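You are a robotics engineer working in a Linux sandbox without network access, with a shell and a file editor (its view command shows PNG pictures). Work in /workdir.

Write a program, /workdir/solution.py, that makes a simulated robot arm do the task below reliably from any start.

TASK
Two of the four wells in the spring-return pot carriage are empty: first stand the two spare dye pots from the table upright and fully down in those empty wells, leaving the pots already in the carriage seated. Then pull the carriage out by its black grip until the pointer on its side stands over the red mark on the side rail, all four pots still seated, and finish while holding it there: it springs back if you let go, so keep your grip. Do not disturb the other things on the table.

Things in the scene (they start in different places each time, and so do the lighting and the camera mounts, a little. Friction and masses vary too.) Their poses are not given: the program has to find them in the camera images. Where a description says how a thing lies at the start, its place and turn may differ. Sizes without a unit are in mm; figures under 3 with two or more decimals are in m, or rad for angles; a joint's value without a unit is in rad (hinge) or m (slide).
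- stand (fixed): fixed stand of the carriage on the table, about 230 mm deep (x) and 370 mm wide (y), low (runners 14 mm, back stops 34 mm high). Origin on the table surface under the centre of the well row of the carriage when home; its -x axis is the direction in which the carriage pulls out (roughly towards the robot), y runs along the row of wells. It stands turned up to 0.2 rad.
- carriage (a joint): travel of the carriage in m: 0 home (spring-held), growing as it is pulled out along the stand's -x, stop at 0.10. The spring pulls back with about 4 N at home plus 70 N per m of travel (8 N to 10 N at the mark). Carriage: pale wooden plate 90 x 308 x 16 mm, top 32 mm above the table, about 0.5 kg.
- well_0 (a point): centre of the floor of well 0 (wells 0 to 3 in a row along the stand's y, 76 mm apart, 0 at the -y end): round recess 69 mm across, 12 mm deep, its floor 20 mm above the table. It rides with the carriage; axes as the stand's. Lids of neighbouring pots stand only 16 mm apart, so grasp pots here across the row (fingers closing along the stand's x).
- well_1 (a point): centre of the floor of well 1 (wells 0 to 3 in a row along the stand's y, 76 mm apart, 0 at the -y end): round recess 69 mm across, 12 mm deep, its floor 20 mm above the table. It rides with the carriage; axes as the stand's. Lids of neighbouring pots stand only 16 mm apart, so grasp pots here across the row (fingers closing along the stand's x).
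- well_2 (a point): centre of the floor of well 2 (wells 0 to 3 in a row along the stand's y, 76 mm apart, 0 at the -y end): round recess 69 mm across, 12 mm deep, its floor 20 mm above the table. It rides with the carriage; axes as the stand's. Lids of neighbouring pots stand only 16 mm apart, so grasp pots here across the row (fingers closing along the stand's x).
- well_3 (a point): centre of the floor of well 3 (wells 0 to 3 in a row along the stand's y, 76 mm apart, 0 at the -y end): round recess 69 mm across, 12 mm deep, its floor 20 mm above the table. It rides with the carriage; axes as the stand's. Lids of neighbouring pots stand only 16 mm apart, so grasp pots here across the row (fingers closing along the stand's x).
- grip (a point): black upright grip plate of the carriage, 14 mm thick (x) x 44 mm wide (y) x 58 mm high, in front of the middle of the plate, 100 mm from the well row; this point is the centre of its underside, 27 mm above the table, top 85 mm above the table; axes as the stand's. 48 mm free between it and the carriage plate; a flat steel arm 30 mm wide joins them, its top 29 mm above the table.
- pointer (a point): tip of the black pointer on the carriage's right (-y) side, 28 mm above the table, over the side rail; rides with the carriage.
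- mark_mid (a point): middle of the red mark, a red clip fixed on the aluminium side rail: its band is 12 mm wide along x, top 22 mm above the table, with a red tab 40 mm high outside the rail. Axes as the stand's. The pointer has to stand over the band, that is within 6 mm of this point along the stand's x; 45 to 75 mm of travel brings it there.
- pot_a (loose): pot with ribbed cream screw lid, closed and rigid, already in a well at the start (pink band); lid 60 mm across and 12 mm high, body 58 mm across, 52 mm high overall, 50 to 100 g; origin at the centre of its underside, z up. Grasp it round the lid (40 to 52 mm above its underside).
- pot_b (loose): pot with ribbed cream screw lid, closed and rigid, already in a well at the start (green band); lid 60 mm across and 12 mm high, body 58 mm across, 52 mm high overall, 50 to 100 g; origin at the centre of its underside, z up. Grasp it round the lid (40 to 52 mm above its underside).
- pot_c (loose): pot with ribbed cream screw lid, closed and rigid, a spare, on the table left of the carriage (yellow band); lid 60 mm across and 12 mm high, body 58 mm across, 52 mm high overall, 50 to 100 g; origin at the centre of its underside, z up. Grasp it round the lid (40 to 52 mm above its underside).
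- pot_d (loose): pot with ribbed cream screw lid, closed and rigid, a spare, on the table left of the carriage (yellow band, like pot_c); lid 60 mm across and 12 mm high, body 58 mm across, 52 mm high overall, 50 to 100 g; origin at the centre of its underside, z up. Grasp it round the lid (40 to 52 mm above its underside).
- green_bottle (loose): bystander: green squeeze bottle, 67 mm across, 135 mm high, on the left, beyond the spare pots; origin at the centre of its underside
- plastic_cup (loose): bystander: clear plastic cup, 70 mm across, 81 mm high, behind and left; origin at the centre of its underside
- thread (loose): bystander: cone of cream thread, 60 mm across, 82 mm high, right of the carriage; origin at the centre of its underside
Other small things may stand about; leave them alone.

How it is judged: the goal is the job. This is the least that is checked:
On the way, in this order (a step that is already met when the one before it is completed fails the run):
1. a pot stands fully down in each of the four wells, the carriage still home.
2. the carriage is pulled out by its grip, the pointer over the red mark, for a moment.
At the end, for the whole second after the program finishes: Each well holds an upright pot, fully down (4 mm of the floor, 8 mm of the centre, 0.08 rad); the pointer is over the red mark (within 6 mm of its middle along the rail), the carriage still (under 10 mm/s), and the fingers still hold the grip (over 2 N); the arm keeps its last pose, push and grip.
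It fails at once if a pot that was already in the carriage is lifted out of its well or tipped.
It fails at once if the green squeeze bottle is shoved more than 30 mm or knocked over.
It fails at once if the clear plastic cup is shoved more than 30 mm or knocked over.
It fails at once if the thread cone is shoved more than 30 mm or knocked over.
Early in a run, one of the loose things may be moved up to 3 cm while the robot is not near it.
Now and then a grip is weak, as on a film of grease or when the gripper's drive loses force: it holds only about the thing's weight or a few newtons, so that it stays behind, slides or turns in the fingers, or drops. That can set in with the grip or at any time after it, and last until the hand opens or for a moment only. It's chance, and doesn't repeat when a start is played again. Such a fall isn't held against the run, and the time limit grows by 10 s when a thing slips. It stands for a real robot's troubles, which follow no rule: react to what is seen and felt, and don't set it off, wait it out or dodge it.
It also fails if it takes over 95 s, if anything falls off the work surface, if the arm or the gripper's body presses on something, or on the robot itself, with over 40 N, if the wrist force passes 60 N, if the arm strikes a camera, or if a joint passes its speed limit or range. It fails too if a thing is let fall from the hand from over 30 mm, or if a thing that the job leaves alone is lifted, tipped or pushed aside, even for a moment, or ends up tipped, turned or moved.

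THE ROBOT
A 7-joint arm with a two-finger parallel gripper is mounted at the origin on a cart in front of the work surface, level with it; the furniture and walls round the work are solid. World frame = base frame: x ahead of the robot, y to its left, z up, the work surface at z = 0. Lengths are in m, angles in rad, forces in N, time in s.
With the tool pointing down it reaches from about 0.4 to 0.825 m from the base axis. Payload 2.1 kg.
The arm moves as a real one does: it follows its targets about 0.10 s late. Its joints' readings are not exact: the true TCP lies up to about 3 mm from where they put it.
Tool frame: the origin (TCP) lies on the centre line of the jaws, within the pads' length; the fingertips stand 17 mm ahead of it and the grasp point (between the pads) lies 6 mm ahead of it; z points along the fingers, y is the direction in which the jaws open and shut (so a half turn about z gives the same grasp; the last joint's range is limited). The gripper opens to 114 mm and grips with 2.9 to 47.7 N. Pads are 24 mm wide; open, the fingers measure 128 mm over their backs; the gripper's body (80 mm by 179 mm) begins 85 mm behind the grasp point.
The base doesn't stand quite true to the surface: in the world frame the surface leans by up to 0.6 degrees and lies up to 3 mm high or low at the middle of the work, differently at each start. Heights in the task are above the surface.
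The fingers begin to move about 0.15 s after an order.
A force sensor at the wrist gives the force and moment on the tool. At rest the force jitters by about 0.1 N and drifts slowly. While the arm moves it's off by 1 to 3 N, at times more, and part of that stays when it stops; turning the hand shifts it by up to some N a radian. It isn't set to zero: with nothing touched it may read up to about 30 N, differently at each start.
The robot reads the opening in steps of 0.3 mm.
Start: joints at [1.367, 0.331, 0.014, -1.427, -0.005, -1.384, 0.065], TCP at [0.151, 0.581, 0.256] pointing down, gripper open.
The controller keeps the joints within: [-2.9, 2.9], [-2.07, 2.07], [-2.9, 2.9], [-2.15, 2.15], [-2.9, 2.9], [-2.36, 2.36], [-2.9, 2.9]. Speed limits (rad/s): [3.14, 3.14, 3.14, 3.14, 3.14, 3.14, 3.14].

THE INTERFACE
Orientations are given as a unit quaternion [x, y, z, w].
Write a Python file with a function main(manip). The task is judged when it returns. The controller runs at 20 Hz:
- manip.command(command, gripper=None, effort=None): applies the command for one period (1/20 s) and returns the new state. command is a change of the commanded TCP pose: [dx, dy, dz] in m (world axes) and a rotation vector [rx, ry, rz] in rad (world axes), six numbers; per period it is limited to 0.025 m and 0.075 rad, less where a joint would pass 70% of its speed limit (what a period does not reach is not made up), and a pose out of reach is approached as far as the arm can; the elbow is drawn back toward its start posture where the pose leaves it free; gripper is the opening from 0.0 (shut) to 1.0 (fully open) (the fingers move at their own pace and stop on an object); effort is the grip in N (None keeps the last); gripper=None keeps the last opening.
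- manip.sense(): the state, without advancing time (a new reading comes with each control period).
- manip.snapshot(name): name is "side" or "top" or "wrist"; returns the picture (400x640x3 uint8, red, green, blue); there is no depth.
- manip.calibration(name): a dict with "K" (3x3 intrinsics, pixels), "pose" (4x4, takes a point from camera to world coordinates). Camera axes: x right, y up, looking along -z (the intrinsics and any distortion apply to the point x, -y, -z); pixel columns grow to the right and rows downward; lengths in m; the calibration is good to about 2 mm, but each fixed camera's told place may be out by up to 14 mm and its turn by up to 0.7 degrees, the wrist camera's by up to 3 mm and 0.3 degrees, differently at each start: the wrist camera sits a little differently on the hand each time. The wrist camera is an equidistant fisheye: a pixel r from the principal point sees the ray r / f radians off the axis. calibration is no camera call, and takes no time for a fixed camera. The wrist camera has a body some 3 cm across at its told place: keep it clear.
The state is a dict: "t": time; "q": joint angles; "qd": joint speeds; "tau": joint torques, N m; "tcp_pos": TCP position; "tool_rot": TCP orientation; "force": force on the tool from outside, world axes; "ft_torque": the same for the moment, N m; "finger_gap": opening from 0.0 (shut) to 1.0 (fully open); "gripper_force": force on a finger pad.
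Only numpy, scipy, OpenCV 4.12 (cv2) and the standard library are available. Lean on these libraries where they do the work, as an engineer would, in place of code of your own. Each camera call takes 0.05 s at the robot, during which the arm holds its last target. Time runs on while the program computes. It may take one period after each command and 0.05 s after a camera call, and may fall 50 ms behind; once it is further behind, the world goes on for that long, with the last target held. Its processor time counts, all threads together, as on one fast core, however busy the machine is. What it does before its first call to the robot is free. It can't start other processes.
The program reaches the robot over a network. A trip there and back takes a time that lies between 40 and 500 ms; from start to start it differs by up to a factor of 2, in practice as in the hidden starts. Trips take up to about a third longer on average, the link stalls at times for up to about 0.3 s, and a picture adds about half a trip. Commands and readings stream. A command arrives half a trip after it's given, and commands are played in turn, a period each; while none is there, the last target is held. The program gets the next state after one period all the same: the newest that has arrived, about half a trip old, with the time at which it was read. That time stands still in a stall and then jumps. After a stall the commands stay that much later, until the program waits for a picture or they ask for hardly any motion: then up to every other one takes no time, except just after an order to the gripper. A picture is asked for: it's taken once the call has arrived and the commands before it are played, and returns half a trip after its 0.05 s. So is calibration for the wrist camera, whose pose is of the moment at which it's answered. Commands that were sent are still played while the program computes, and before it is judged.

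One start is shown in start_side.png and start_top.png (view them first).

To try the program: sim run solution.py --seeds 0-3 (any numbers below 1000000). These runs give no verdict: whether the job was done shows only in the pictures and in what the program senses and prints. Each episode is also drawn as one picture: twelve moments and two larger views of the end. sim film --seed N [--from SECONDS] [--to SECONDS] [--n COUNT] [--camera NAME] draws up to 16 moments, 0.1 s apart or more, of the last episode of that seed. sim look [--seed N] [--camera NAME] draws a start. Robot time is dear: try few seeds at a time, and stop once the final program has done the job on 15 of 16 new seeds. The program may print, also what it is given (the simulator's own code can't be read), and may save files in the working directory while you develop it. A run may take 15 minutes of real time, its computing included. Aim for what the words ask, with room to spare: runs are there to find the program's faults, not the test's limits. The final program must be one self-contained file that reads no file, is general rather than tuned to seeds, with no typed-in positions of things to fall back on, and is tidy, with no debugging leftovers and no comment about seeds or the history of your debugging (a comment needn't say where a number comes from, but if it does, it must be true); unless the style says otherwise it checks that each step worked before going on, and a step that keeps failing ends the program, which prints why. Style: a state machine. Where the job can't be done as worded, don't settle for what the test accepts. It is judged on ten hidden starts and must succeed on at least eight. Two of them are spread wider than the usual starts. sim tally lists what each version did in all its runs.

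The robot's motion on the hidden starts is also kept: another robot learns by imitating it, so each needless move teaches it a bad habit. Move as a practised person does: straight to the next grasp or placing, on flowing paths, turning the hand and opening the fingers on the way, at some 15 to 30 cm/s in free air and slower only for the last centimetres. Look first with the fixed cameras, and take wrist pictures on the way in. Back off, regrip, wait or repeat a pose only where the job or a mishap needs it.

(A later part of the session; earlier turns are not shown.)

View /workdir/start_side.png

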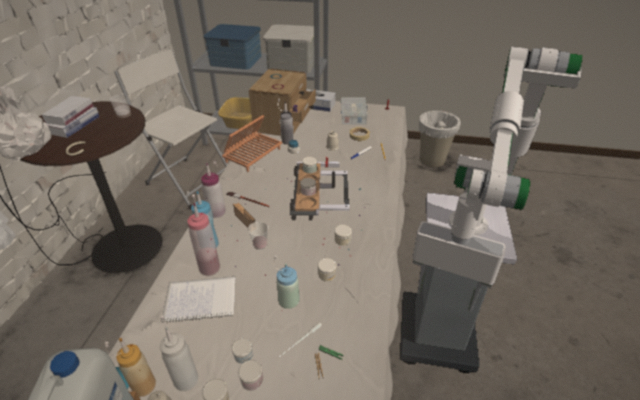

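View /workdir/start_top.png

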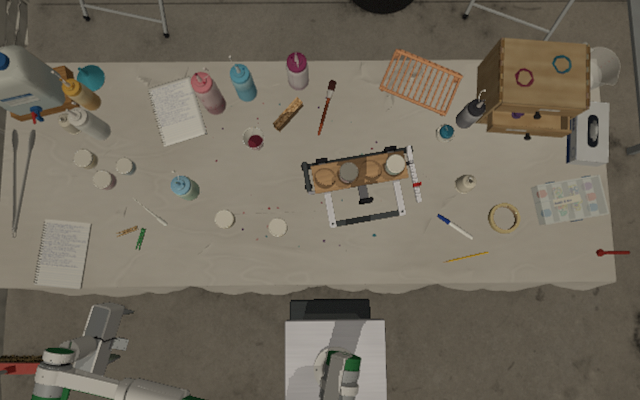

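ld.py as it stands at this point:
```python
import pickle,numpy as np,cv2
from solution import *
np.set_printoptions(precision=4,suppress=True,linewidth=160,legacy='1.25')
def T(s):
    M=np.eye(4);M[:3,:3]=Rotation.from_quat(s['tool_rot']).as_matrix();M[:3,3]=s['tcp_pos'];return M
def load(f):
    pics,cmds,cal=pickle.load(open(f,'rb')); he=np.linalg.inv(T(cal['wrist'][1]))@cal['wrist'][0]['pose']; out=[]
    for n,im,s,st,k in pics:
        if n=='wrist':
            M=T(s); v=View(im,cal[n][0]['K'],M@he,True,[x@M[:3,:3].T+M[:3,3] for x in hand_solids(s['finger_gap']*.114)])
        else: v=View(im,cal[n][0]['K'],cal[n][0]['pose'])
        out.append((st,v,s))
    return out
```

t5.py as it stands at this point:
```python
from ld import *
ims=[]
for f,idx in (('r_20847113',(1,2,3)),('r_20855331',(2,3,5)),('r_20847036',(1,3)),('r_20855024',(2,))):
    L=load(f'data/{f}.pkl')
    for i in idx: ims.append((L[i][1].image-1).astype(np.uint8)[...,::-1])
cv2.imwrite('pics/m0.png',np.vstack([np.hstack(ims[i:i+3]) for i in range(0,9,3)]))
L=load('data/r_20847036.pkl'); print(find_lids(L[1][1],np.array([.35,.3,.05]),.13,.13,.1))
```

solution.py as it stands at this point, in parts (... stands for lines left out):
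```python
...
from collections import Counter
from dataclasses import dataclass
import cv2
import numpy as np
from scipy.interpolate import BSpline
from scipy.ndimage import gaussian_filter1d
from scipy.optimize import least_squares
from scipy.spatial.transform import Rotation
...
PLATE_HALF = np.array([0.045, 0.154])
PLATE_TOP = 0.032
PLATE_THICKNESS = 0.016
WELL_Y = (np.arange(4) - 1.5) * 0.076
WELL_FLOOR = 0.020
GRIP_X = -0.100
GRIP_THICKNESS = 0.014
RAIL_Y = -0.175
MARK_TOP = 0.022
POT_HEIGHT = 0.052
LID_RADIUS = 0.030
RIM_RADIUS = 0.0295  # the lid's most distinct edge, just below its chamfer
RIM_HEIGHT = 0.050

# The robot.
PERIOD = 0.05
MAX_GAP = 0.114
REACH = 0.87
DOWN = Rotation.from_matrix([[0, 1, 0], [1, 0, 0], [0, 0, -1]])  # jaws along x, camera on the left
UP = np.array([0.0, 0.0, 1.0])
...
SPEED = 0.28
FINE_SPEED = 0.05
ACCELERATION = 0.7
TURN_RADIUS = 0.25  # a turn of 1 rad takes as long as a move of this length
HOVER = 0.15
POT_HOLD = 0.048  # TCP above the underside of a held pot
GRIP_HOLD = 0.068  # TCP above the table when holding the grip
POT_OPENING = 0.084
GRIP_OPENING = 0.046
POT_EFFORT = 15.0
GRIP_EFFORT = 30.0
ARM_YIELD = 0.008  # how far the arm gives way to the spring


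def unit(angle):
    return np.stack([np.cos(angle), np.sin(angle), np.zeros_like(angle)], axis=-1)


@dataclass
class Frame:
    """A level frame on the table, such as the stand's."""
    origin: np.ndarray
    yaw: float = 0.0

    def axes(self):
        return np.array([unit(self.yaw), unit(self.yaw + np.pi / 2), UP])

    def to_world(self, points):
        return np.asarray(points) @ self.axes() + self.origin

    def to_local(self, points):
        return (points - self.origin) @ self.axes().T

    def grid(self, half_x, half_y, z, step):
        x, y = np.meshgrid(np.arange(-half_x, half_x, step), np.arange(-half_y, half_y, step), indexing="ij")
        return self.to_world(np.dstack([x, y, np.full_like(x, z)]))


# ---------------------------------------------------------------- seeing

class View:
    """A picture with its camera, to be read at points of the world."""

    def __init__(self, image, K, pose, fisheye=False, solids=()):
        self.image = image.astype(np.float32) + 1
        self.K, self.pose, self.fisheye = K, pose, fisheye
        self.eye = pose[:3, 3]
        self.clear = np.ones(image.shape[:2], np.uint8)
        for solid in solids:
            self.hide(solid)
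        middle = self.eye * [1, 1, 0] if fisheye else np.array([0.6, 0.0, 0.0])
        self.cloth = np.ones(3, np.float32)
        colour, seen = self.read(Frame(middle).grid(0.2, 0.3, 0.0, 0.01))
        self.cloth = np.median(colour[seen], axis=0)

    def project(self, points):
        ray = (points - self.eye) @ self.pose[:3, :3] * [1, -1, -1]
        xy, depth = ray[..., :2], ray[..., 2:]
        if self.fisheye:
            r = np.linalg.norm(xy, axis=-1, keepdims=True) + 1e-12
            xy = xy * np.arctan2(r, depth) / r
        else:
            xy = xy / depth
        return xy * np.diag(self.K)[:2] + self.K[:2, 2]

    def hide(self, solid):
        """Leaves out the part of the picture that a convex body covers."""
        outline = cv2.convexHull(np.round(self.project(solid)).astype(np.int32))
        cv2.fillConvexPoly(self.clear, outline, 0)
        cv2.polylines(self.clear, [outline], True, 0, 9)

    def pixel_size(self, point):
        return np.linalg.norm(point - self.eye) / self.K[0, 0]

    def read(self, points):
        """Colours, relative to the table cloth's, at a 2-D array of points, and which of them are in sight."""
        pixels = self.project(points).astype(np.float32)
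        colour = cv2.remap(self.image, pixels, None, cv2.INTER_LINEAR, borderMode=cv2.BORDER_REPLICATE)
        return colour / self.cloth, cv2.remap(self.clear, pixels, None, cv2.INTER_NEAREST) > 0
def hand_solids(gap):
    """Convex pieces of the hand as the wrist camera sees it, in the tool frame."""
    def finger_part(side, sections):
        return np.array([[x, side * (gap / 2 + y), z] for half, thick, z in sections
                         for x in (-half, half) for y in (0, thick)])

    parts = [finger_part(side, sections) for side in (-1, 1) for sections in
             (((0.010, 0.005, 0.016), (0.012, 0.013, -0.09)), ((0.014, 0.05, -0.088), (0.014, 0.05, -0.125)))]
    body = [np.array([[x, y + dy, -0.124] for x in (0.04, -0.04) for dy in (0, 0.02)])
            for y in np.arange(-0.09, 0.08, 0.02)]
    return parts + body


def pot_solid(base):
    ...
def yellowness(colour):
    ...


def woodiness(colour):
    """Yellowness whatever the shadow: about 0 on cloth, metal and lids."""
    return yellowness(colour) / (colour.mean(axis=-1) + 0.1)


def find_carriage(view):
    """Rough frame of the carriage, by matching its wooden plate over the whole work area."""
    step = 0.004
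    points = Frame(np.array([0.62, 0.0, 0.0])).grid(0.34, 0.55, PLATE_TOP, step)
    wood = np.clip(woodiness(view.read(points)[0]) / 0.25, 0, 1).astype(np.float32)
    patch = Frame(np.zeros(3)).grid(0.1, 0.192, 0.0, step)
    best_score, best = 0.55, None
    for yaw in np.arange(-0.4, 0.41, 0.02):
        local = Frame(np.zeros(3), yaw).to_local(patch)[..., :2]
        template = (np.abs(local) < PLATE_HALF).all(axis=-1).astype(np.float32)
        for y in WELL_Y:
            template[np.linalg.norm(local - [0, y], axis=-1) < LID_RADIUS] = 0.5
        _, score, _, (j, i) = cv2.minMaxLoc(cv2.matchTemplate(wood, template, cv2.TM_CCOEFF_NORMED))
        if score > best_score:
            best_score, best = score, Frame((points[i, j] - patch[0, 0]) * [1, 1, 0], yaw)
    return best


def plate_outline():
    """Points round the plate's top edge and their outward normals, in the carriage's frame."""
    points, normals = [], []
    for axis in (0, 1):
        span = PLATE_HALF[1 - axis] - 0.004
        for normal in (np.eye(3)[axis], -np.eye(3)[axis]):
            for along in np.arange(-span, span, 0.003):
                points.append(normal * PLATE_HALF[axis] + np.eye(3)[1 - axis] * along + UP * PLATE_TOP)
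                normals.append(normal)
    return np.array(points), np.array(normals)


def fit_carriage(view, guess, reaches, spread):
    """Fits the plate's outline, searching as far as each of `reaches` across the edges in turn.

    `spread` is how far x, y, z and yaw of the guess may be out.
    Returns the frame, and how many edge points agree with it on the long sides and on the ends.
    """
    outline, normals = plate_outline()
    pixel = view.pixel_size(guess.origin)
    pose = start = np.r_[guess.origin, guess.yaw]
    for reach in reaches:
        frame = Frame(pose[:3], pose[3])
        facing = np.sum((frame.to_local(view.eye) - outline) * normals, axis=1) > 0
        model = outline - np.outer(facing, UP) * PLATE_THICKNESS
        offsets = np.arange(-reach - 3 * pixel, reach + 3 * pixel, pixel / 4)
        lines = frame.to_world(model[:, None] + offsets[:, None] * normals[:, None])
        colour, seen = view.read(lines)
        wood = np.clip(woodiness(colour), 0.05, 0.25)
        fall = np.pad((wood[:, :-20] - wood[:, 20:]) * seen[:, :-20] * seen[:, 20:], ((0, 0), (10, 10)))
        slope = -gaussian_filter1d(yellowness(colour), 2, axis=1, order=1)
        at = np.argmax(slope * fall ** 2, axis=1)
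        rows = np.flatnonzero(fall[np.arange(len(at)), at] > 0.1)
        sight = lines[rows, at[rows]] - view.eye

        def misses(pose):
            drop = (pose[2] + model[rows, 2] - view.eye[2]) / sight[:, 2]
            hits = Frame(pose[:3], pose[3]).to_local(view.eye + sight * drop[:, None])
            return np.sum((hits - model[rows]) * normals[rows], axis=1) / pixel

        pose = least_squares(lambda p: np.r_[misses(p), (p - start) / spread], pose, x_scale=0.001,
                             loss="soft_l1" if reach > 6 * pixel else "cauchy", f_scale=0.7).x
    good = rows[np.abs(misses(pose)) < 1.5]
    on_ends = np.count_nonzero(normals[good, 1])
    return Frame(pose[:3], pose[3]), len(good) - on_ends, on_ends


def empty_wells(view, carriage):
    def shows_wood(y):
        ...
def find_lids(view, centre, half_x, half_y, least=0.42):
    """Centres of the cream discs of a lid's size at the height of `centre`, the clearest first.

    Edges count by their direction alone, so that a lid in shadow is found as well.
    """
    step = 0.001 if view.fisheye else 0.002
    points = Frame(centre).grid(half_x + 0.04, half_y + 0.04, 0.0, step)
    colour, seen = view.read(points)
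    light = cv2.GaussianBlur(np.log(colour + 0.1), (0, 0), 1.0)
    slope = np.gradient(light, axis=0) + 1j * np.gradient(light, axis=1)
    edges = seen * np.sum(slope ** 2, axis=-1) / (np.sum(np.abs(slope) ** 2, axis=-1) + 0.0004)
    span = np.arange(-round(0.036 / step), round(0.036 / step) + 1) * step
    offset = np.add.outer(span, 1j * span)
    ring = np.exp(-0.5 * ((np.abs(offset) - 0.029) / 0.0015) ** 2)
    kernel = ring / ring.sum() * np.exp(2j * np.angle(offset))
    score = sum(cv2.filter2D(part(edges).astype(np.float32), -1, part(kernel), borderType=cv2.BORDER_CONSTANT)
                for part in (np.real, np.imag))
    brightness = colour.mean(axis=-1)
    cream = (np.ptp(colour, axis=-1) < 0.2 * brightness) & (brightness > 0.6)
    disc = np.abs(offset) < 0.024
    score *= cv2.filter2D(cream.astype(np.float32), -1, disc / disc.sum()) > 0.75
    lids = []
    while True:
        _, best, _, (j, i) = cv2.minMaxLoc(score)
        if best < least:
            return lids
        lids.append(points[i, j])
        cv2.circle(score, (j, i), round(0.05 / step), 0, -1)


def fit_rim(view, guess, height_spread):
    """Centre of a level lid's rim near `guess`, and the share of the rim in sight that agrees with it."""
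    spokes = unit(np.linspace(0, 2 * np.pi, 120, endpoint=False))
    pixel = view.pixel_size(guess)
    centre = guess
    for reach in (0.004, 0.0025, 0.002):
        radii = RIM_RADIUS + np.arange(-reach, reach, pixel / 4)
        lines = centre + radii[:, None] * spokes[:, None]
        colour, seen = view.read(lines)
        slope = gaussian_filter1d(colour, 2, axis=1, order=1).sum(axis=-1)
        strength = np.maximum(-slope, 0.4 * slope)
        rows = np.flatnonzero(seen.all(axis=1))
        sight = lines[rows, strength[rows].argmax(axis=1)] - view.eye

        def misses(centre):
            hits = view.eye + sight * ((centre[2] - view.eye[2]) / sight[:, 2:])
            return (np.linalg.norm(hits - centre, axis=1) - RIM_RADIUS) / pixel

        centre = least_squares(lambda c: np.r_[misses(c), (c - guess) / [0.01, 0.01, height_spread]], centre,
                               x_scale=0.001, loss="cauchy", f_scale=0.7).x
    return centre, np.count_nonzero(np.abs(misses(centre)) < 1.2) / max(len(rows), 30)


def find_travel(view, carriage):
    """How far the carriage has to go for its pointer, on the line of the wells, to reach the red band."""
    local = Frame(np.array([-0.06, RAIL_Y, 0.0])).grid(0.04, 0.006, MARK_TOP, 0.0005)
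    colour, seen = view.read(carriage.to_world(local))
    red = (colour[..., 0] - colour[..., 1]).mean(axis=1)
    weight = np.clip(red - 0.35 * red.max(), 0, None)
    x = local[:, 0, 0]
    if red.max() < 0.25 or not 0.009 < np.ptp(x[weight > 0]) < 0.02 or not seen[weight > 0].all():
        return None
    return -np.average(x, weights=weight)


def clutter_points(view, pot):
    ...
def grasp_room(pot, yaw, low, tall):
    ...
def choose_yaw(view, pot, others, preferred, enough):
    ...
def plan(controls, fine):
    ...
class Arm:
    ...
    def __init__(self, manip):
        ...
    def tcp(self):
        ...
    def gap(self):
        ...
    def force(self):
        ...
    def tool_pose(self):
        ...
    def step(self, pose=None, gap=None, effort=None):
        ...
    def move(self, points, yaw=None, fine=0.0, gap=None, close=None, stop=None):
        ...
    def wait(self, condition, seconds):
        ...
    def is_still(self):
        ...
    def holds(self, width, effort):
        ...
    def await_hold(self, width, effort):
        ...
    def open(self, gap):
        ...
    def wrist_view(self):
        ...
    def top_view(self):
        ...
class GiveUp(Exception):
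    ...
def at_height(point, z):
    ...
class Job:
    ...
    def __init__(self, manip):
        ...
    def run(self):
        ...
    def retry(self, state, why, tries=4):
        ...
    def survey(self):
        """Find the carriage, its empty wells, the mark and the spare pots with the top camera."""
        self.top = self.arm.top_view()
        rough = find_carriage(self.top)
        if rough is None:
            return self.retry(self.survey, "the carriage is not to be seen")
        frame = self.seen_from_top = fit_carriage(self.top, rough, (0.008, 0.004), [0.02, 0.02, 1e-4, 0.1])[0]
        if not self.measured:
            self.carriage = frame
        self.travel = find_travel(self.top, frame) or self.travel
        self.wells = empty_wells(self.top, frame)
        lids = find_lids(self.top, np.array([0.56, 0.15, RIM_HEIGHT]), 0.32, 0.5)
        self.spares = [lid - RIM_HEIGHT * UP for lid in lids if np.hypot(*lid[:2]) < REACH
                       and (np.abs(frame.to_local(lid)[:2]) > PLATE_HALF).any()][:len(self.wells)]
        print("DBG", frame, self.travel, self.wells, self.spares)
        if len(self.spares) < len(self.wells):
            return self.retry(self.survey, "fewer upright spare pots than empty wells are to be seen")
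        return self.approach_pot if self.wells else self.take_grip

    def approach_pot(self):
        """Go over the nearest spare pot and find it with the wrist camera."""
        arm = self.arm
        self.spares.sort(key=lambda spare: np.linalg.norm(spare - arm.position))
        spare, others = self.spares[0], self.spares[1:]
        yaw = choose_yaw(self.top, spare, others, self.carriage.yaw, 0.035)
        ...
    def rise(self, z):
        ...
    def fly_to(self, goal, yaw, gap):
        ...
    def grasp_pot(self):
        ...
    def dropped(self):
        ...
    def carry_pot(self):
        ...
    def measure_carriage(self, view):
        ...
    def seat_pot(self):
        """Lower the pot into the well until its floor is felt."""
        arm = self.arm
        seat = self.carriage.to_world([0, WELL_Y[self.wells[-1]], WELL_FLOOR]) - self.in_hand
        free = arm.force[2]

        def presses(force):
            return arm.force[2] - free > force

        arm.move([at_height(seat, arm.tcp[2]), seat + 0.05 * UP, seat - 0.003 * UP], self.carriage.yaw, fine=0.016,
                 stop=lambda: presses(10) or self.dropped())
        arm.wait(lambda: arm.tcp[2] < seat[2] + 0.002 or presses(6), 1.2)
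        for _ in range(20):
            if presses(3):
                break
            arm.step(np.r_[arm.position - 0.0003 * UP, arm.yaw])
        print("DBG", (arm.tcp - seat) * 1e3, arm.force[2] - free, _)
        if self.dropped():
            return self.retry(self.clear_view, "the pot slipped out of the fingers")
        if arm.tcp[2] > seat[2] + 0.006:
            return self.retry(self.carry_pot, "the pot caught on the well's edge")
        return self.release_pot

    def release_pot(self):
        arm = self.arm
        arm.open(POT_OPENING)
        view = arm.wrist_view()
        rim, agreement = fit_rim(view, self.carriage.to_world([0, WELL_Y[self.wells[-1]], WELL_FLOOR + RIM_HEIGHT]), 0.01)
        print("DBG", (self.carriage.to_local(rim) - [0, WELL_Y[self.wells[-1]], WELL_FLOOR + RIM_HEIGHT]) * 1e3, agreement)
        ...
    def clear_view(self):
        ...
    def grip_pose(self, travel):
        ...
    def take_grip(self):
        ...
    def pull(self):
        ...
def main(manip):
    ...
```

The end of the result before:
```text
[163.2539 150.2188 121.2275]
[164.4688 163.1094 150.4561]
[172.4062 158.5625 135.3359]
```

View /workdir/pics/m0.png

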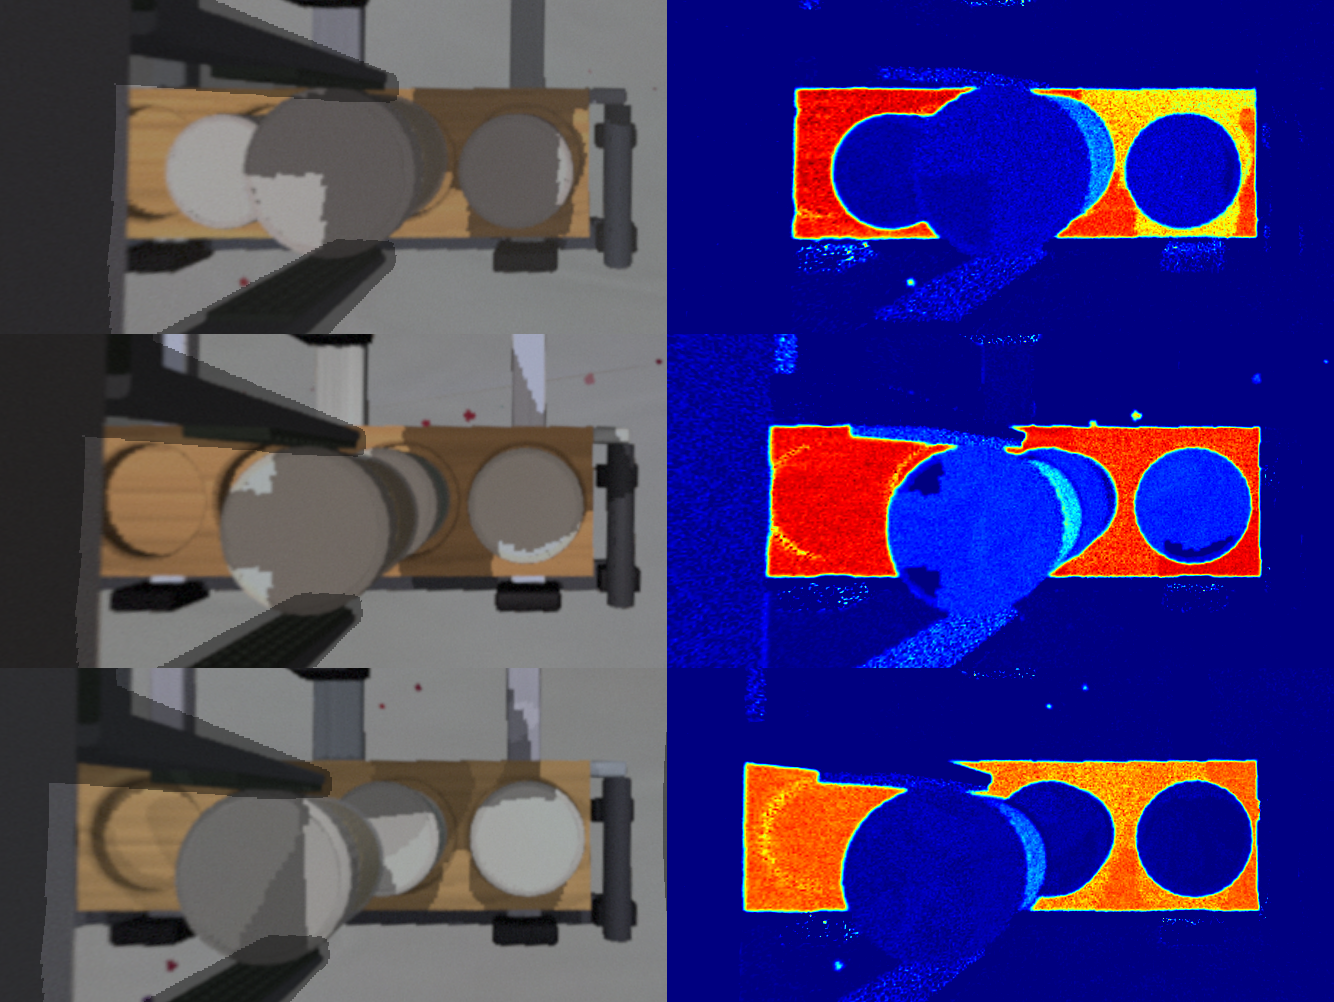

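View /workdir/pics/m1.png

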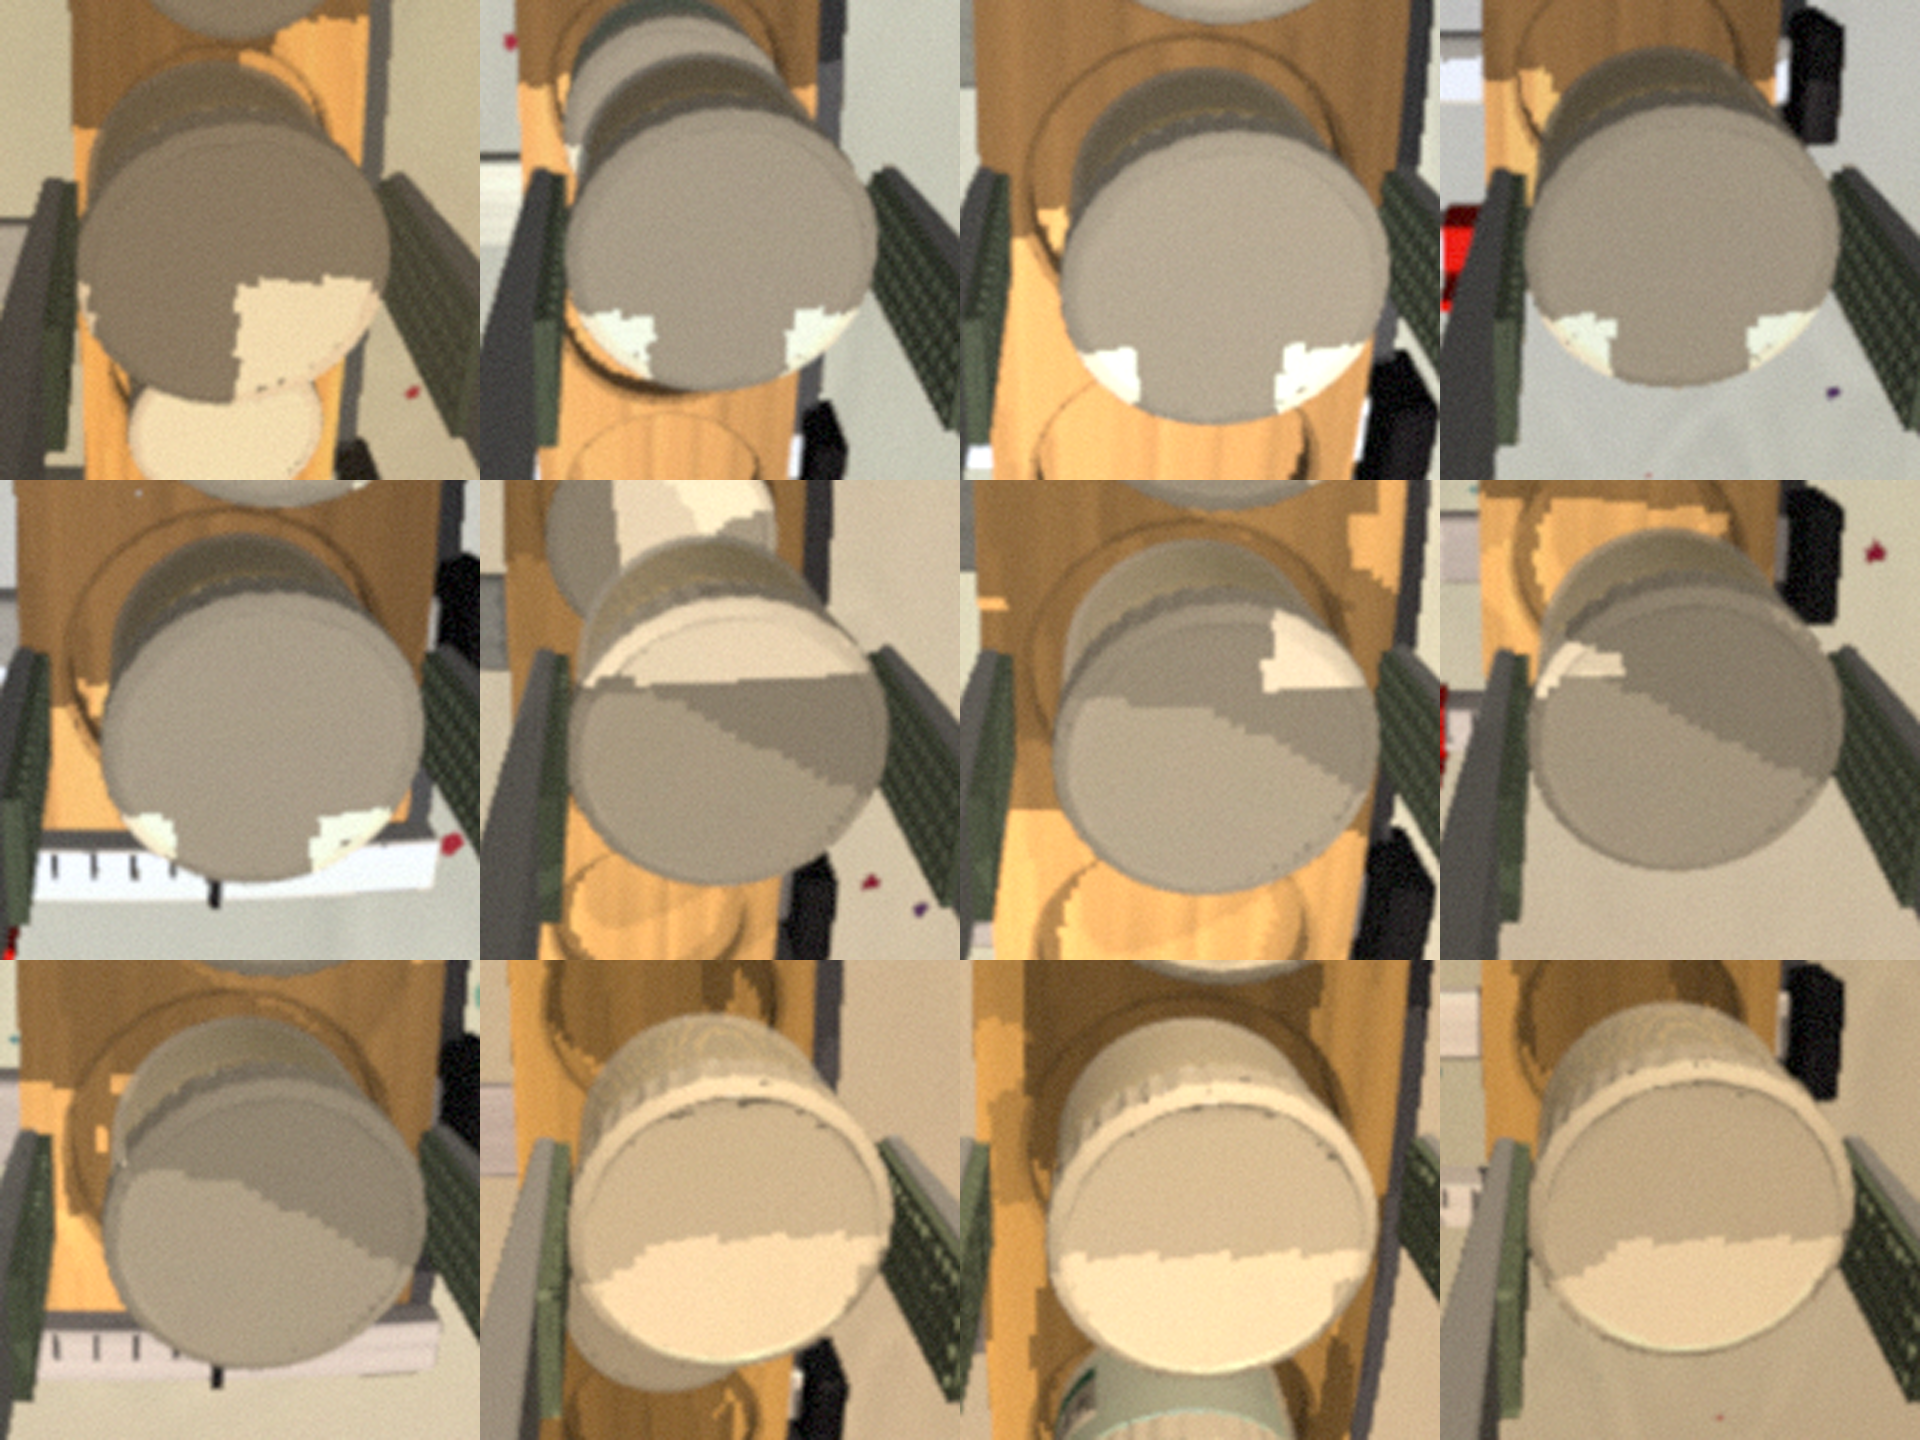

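```bash
cd /workdir; python3 - <<'E'
s=open('solution.py').read()
def sub(a,b):
    global s
    assert s.count(a)==1,a
    s=s.replace(a,b)
sub("[x, y + dy, -0.124]","[x, y + dy, -0.117]")
sub("""RIM_RADIUS = 0.0295  # the lid's most distinct edge, just below its chamfer
RIM_HEIGHT = 0.050""","""RIM_RADIUS = 0.0298  # the lid's most distinct edge, just below its chamfer
RIM_HEIGHT = 0.049
FOOT_RADIUS = 0.0285  # the edge of the pot's rounded foot
FOOT_HEIGHT = 0.002""")
i=s.index('def find_carriage'); j=s.index('def plate_outline')
s=s[:i]+'''def find_carriage(view, centre, half_x, half_y, yaws):
    """Rough frame of the carriage, by matching its wooden plate within a rectangle round `centre`."""
    step = 0.003
    points = Frame(centre).grid(half_x + 0.1, half_y + 0.19, PLATE_TOP, step)
    colour, seen = view.read(points)
    wood = (seen * (np.clip(woodiness(colour) / 0.25, 0, 1) - 0.4)).astype(np.float32)
    patch = Frame(np.zeros(3)).grid(0.1, 0.19, 0.0, step)
    best_score, best = 0.05, None
    for yaw in yaws:
        local = Frame(np.zeros(3), yaw).to_local(patch)[..., :2]
        plate = (np.abs(local) < PLATE_HALF).all(axis=-1)
        template = 2.0 * plate - (np.abs(local) < PLATE_HALF + 0.02).all(axis=-1)
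        for y in WELL_Y:
            template[np.linalg.norm(local - [0, y], axis=-1) < LID_RADIUS] = 0.3
        match = cv2.matchTemplate(wood, (template / np.abs(template).sum()).astype(np.float32), cv2.TM_CCORR)
        _, score, _, (j, i) = cv2.minMaxLoc(match)
        if score > best_score:
            best_score, best = score, Frame(points[i, j] - patch[0, 0] - PLATE_TOP * UP, yaw)
    view.dbg = best_score
    return best


'''+s[j:]
sub('def fit_carriage(view, guess, reaches, spread):','def fit_carriage(view, guess, spread):')
sub("""Fits the plate's outline, searching as far as each of `reaches` across the edges in turn.

    `spread` is how far x, y, z and yaw of the guess may be out.
""","""Fits the plate's outline near a guess whose x, y, z and yaw may be out by about `spread`.

""")
sub("    for reach in reaches:\n","    for reach in (0.009, 0.004):\n")
sub('''pose = least_squares(lambda p: np.r_[misses(p), (p - start) / spread], pose, x_scale=0.001,
                             loss="soft_l1" if reach > 6 * pixel else "cauchy", f_scale=0.7).x''','''pose = robust_fit(misses, pose, start, spread)''')
sub('def plate_outline():','''def robust_fit(misses, start, prior, spread):
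    """Least squares on misses in pixels, discounting outliers, with a pull toward prior values."""
    def residuals(values):
        miss = misses(values)
        return np.r_[np.sign(miss) * np.sqrt(np.log1p(miss ** 2)), (values - prior) / spread]

    return least_squares(residuals, start, x_scale=spread, ftol=1e-4, max_nfev=25).x


def plate_outline():''')
sub("brightness > 0.6)","brightness > 0.3)")
i=s.index('def fit_rim'); j=s.index('def find_travel')
s=s[:i]+'''@dataclass
class Pot:
    foot: np.ndarray  # centre of its underside
    axis: np.ndarray
    agreement: float = 0.0  # share of its rim in sight that fits this pose

    @property
    def rim(self):
        return self.foot + RIM_HEIGHT * self.axis

    @property
    def tilt(self):
        return np.arccos(min(self.axis[2], 1.0))


def fit_pot(view, rim, height_spread, tilt_spread):
    """Fits the lid's rim and the near edge of the foot, given the rough centre of the rim."""
    spokes = unit(np.linspace(0, 2 * np.pi, 120, endpoint=False))
    pixel = view.pixel_size(rim)
    on_rim = np.arange(2 * len(spokes)) < len(spokes)
    radius = np.where(on_rim, RIM_RADIUS, FOOT_RADIUS)
    depth = np.where(on_rim, 0.0, FOOT_HEIGHT - RIM_HEIGHT)
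    spokes = np.vstack([spokes, spokes])

    def turn(pose):
        return Rotation.from_rotvec([pose[3], pose[4], 0.0])

    def off_circle(pose, targets, depth, radius):
        """How far outside its circle the line of sight to each target passes."""
        eye, sight = turn(pose).apply(view.eye - pose[:3], True), turn(pose).apply(targets - view.eye, True)
        hits = eye + sight * ((depth - eye[2]) / sight[:, 2])[:, None]
        return np.linalg.norm(hits[:, :2], axis=1) - radius

    pose = start = np.r_[rim, 0.0, 0.0]
    for reach in (0.005, 0.003, 0.002):
        offsets = np.arange(-reach, reach, pixel / 4)
        local = (radius[:, None] + offsets)[..., None] * spokes[:, None] + depth[:, None, None] * UP
        lines = local @ turn(pose).as_matrix().T + pose[:3]
        colour, seen = view.read(lines)
        slope = np.linalg.norm(gaussian_filter1d(np.log(colour + 0.2), 2, axis=1, order=1), axis=-1)
        at = np.argmax(slope * np.exp(-(offsets / reach) ** 2), axis=1)
        shows = on_rim | (off_circle(pose, lines[:, len(offsets) // 2], 0.0, RIM_RADIUS) > 0.006)
        rows = np.flatnonzero(shows & seen.all(axis=1))
        edges = lines[rows, at[rows]]

        def misses(pose):
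            return off_circle(pose, edges, depth[rows], radius[rows]) / pixel

        pose = robust_fit(misses, pose, start, np.array([0.01, 0.01, height_spread, tilt_spread, tilt_spread]))
    rim_misses = np.abs(misses(pose))[on_rim[rows]]
    axis = turn(pose).apply(UP)
    return Pot(pose[:3] - RIM_HEIGHT * axis, axis, np.count_nonzero(rim_misses < 1.2) / max(len(rim_misses), 30))


'''+s[j:]
open('solution.py','w').write(s)
E
cat > t7.py <<'E'
from ld import *
import glob,time,sys
ims=[]
def draw(v,p):
    im=np.clip(v.image[...,::-1]*1.2,0,255).astype(np.uint8); c=v.project(p.rim).astype(int); x0,y0=c[0]-70,c[1]-85
    im=cv2.resize(cv2.getRectSubPix(im,(140,150),(x0+69.5,y0+74.5)),None,fx=2.2,fy=2.2,interpolation=cv2.INTER_CUBIC)
    Rm=Rotation.align_vectors([p.axis],[UP])[0]
    for r,h in((RIM_RADIUS,RIM_HEIGHT),(FOOT_RADIUS,FOOT_HEIGHT)):
        for q in v.project(p.foot+Rm.apply(r*unit(np.linspace(0,6.28,50))+h*UP)): cv2.circle(im,tuple(((q-[x0,y0]+.5)*2.2).astype(int)),1,(0,0,255),-1)
    ims.append(im)
for f in sys.argv[1:] or sorted(glob.glob('data/r_*')):
    print(f); car=None
    for st,v,s in load(f):
        t=time.process_time(); tcp=s['tcp_pos']
        if st=='survey':
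            top=fit_carriage(v,find_carriage(v,np.array([.62,0,0]),.2,.3,np.arange(-.4,.41,.025)),[.02,.02,1e-4,.1])[0]; print(' top',top,v.dbg,end='')
        elif st=='approach_pot':
            l=find_lids(v,np.r_[tcp[:2],.052],.06,.06)
            if l: p=fit_pot(v,l[0],.004,.01); print(' pot',p.foot*1e3,p.axis[:2],'%.2f'%p.agreement,end=''); draw(v,p)
            else: print(' NO LID',end='')
        elif st=='carry_pot':
            e=tcp+(RIM_HEIGHT-POT_HOLD)*UP; l=find_lids(v,e,.005,.015,.1); p=fit_pot(v,l[0] if l else e,.01,.05); draw(v,p)
            v.hide(pot_solid(p.foot))
            if car is None:
                r=find_carriage(v,top.origin,.045,.045,[top.yaw]); car,a,b=fit_carriage(v,r,[.01,.01,.005,.03]); print(' rough',r.origin,v.dbg)
            else: car,a,b=fit_carriage(v,car,[.001,.001,.001,.005])
            print(' held',(p.foot-tcp)*1e3,p.axis[:2],'%.2f'%p.agreement,car,a,b,end='')
        elif st=='release_pot':
            y=WELL_Y[np.argmin(abs(WELL_Y-car.to_local(tcp)[1]))]
            p=fit_pot(v,car.to_world([0,y,WELL_FLOOR+RIM_HEIGHT]),.01,.05); draw(v,p)
            print(' seated',(car.to_local(p.foot)-[0,y,WELL_FLOOR])*1e3,p.axis[:2],'%.2f'%p.agreement,fit_carriage(v,car,[.003,.001,.003,.01])[0].origin,end='')
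        print('  %.3fs'%(time.process_time()-t))
while len(ims)%6: ims.append(ims[0]*0)
cv2.imwrite('pics/m0.png',np.vstack([np.hstack(ims[i:i+6]) for i in range(0,min(36,len(ims)),6)]))
E
python3 t7.py
```

View /workdir/pics/m0.png

```text
data/r_20710039.pkl
 top Frame(origin=array([0.6239, 0.0846, 0.    ]), yaw=-0.1668031794254818) 0.38701552152633667  0.080s
 pot [501.4624 406.3581  -0.9967] [0.0013 0.0001] 1.00  0.026s
 rough [0.6209 0.0966 0.    ] 0.18086256086826324
 held [  1.2777  -0.0458 -45.8002] [-0.012  -0.0929] 0.92 Frame(origin=array([0.6226, 0.0949, 0.0063]), yaw=-0.1455910814797113) 100 28  0.033s
 seated [0.4586 0.1726 1.0641] [-0.0061 -0.0036] 0.85 [0.6223 0.0945 0.0068]  0.024s
 pot [555.8173 323.4051  -0.7498] [-0.01    0.0092] 0.95  0.026s
 held [  1.3519   2.2489 -43.4914] [ 0.0051 -0.0015] 0.91 Frame(origin=array([0.6222, 0.0949, 0.0069]), yaw=-0.1481923510450955) 126 0  0.029s
 seated [ 1.659  -0.0319  0.7678] [-0.003  -0.0039] 0.86 [0.6217 0.0943 0.0073]  0.025s
  0.000s
  0.000s
data/r_20847036.pkl
 top Frame(origin=array([ 0.596 , -0.0236, -0.    ]), yaw=0.1335778388827082) 0.3719630837440491  0.075s
 pot [343.1002 293.1467   2.695 ] [-0.011   0.0065] 0.97  0.024s
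 top Frame(origin=array([ 0.596 , -0.0236, -0.    ]), yaw=0.1335170512634458) 0.3722396790981293  0.079s
 pot [368.5214 295.5602   2.6303] [-0.0101  0.0119] 1.00  0.024s
 top Frame(origin=array([ 0.5961, -0.0237,  0.    ]), yaw=0.13311684230999188) 0.3720523715019226  0.080s
 pot [367.6839 297.2451   2.3636] [-0.0084  0.0093] 0.99  0.024s
 top Frame(origin=array([ 0.596 , -0.0237,  0.    ]), yaw=0.1333220065057934) 0.37227189540863037  0.078s
 pot [369.4327 296.369    2.7686] [-0.0112  0.011 ] 0.99  0.023s
data/r_20847113.pkl
 top Frame(origin=array([ 0.5512, -0.0575, -0.    ]), yaw=0.1788422225202065) 0.4067966938018799  0.075s
 pot [399.5355 350.9838   3.0102] [-0.0005  0.0021] 0.98  0.025s
 rough [ 0.5632 -0.0785 -0.    ] 0.1297149807214737
 held [ -1.8228  -3.0186 -46.3064] [0.0179 0.0015] 0.88 Frame(origin=array([ 0.5632, -0.0781,  0.0007]), yaw=0.19302851001516186) 83 28  0.030s
 held [  0.3452 -19.5888 -49.9954] [0.0908 0.0926] 0.78 Frame(origin=array([ 0.5621, -0.0793,  0.0007]), yaw=0.19046493164640463) 84 28  0.030s
 held [  7.19   -23.3163 -44.8987] [0.002  0.0545] 0.62 Frame(origin=array([ 0.5613, -0.0799,  0.0009]), yaw=0.1886312755936934) 79 25  0.028s
 held [  6.7722 -23.297  -43.9558] [0.0095 0.069 ] 0.63 Frame(origin=array([ 0.5632, -0.0789,  0.001 ]), yaw=0.18744210597542135) 78 24  0.030s
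 held [  3.1794   2.4173 -49.3931] [ 0.0156 -0.0329] 0.60 Frame(origin=array([ 0.5627, -0.0796,  0.0013]), yaw=0.1887473847584621) 83 26  0.033s
data/r_20855024.pkl
 top Frame(origin=array([ 0.6328, -0.0191,  0.    ]), yaw=-0.03163812617514696) 0.3737383484840393  0.078s
 pot [395.2087 362.2387  -4.3015] [0.0036 0.0003] 0.99  0.025s
 rough [ 0.6268 -0.0071  0.    ] 0.18342608213424683
 held [  0.4927  -0.3339 -41.9491] [-0.0062 -0.0015] 0.99 Frame(origin=array([ 0.6265, -0.0089,  0.0022]), yaw=-0.020035624677584792) 104 28  0.033s
 seated [0.3739 0.1312 2.0445] [-0.0027 -0.0068] 0.99 [ 0.6258 -0.0089  0.0023]  0.023s
 pot [492.887  257.9846  -0.803 ] [-0.0038  0.0072] 0.98  0.025s
 held [  0.6587   0.3565 -46.4212] [-0.0027 -0.0041] 0.95 Frame(origin=array([ 0.6252, -0.0089,  0.0022]), yaw=-0.022723061674001736) 127 0  0.027s
 seated [ 2.7408 -1.2989  4.4977] [-0.0138  0.0503] 0.80 [ 0.6253 -0.0101  0.0025]  0.024s
  0.000s
  0.000s
  0.000s
data/r_20855331.pkl
 top Frame(origin=array([ 0.5594,  0.1407, -0.    ]), yaw=-0.13657598756994463) 0.39538490772247314  0.080s
 pot [458.7218 329.7163   3.5041] [-0.0033  0.0133] 0.97  0.025s
 rough [ 0.5564  0.1317 -0.    ] 0.19636687636375427
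 held [  0.1358  -1.4848 -48.4499] [-0.0073  0.0088] 0.97 Frame(origin=array([0.5573, 0.1315, 0.0035]), yaw=-0.12156218117752926) 92 28  0.030s
 held [  0.1302  -1.66   -41.4908] [-0.0078  0.0045] 0.99 Frame(origin=array([0.5573, 0.13  , 0.0044]), yaw=-0.12125259616483412) 125 13  0.032s
 seated [ 3.1816 -1.0416  1.6588] [-0.0094  0.0035] 0.97 [0.5577 0.13   0.004 ]  0.023s
 pot [712.8316 183.4167   6.483 ] [-0.0006  0.0015] 0.97  0.024s
 held [  0.2454   0.4457 -47.8477] [-0.002  -0.0089] 0.96 Frame(origin=array([0.5567, 0.1301, 0.004 ]), yaw=-0.12248238061514657) 126 0  0.028s
 seated [2.9533 0.7199 1.9177] [-0.0086  0.0021] 0.93 [0.5565 0.1301 0.0038]  0.021s
  0.000s
  0.000s
  0.000s
```

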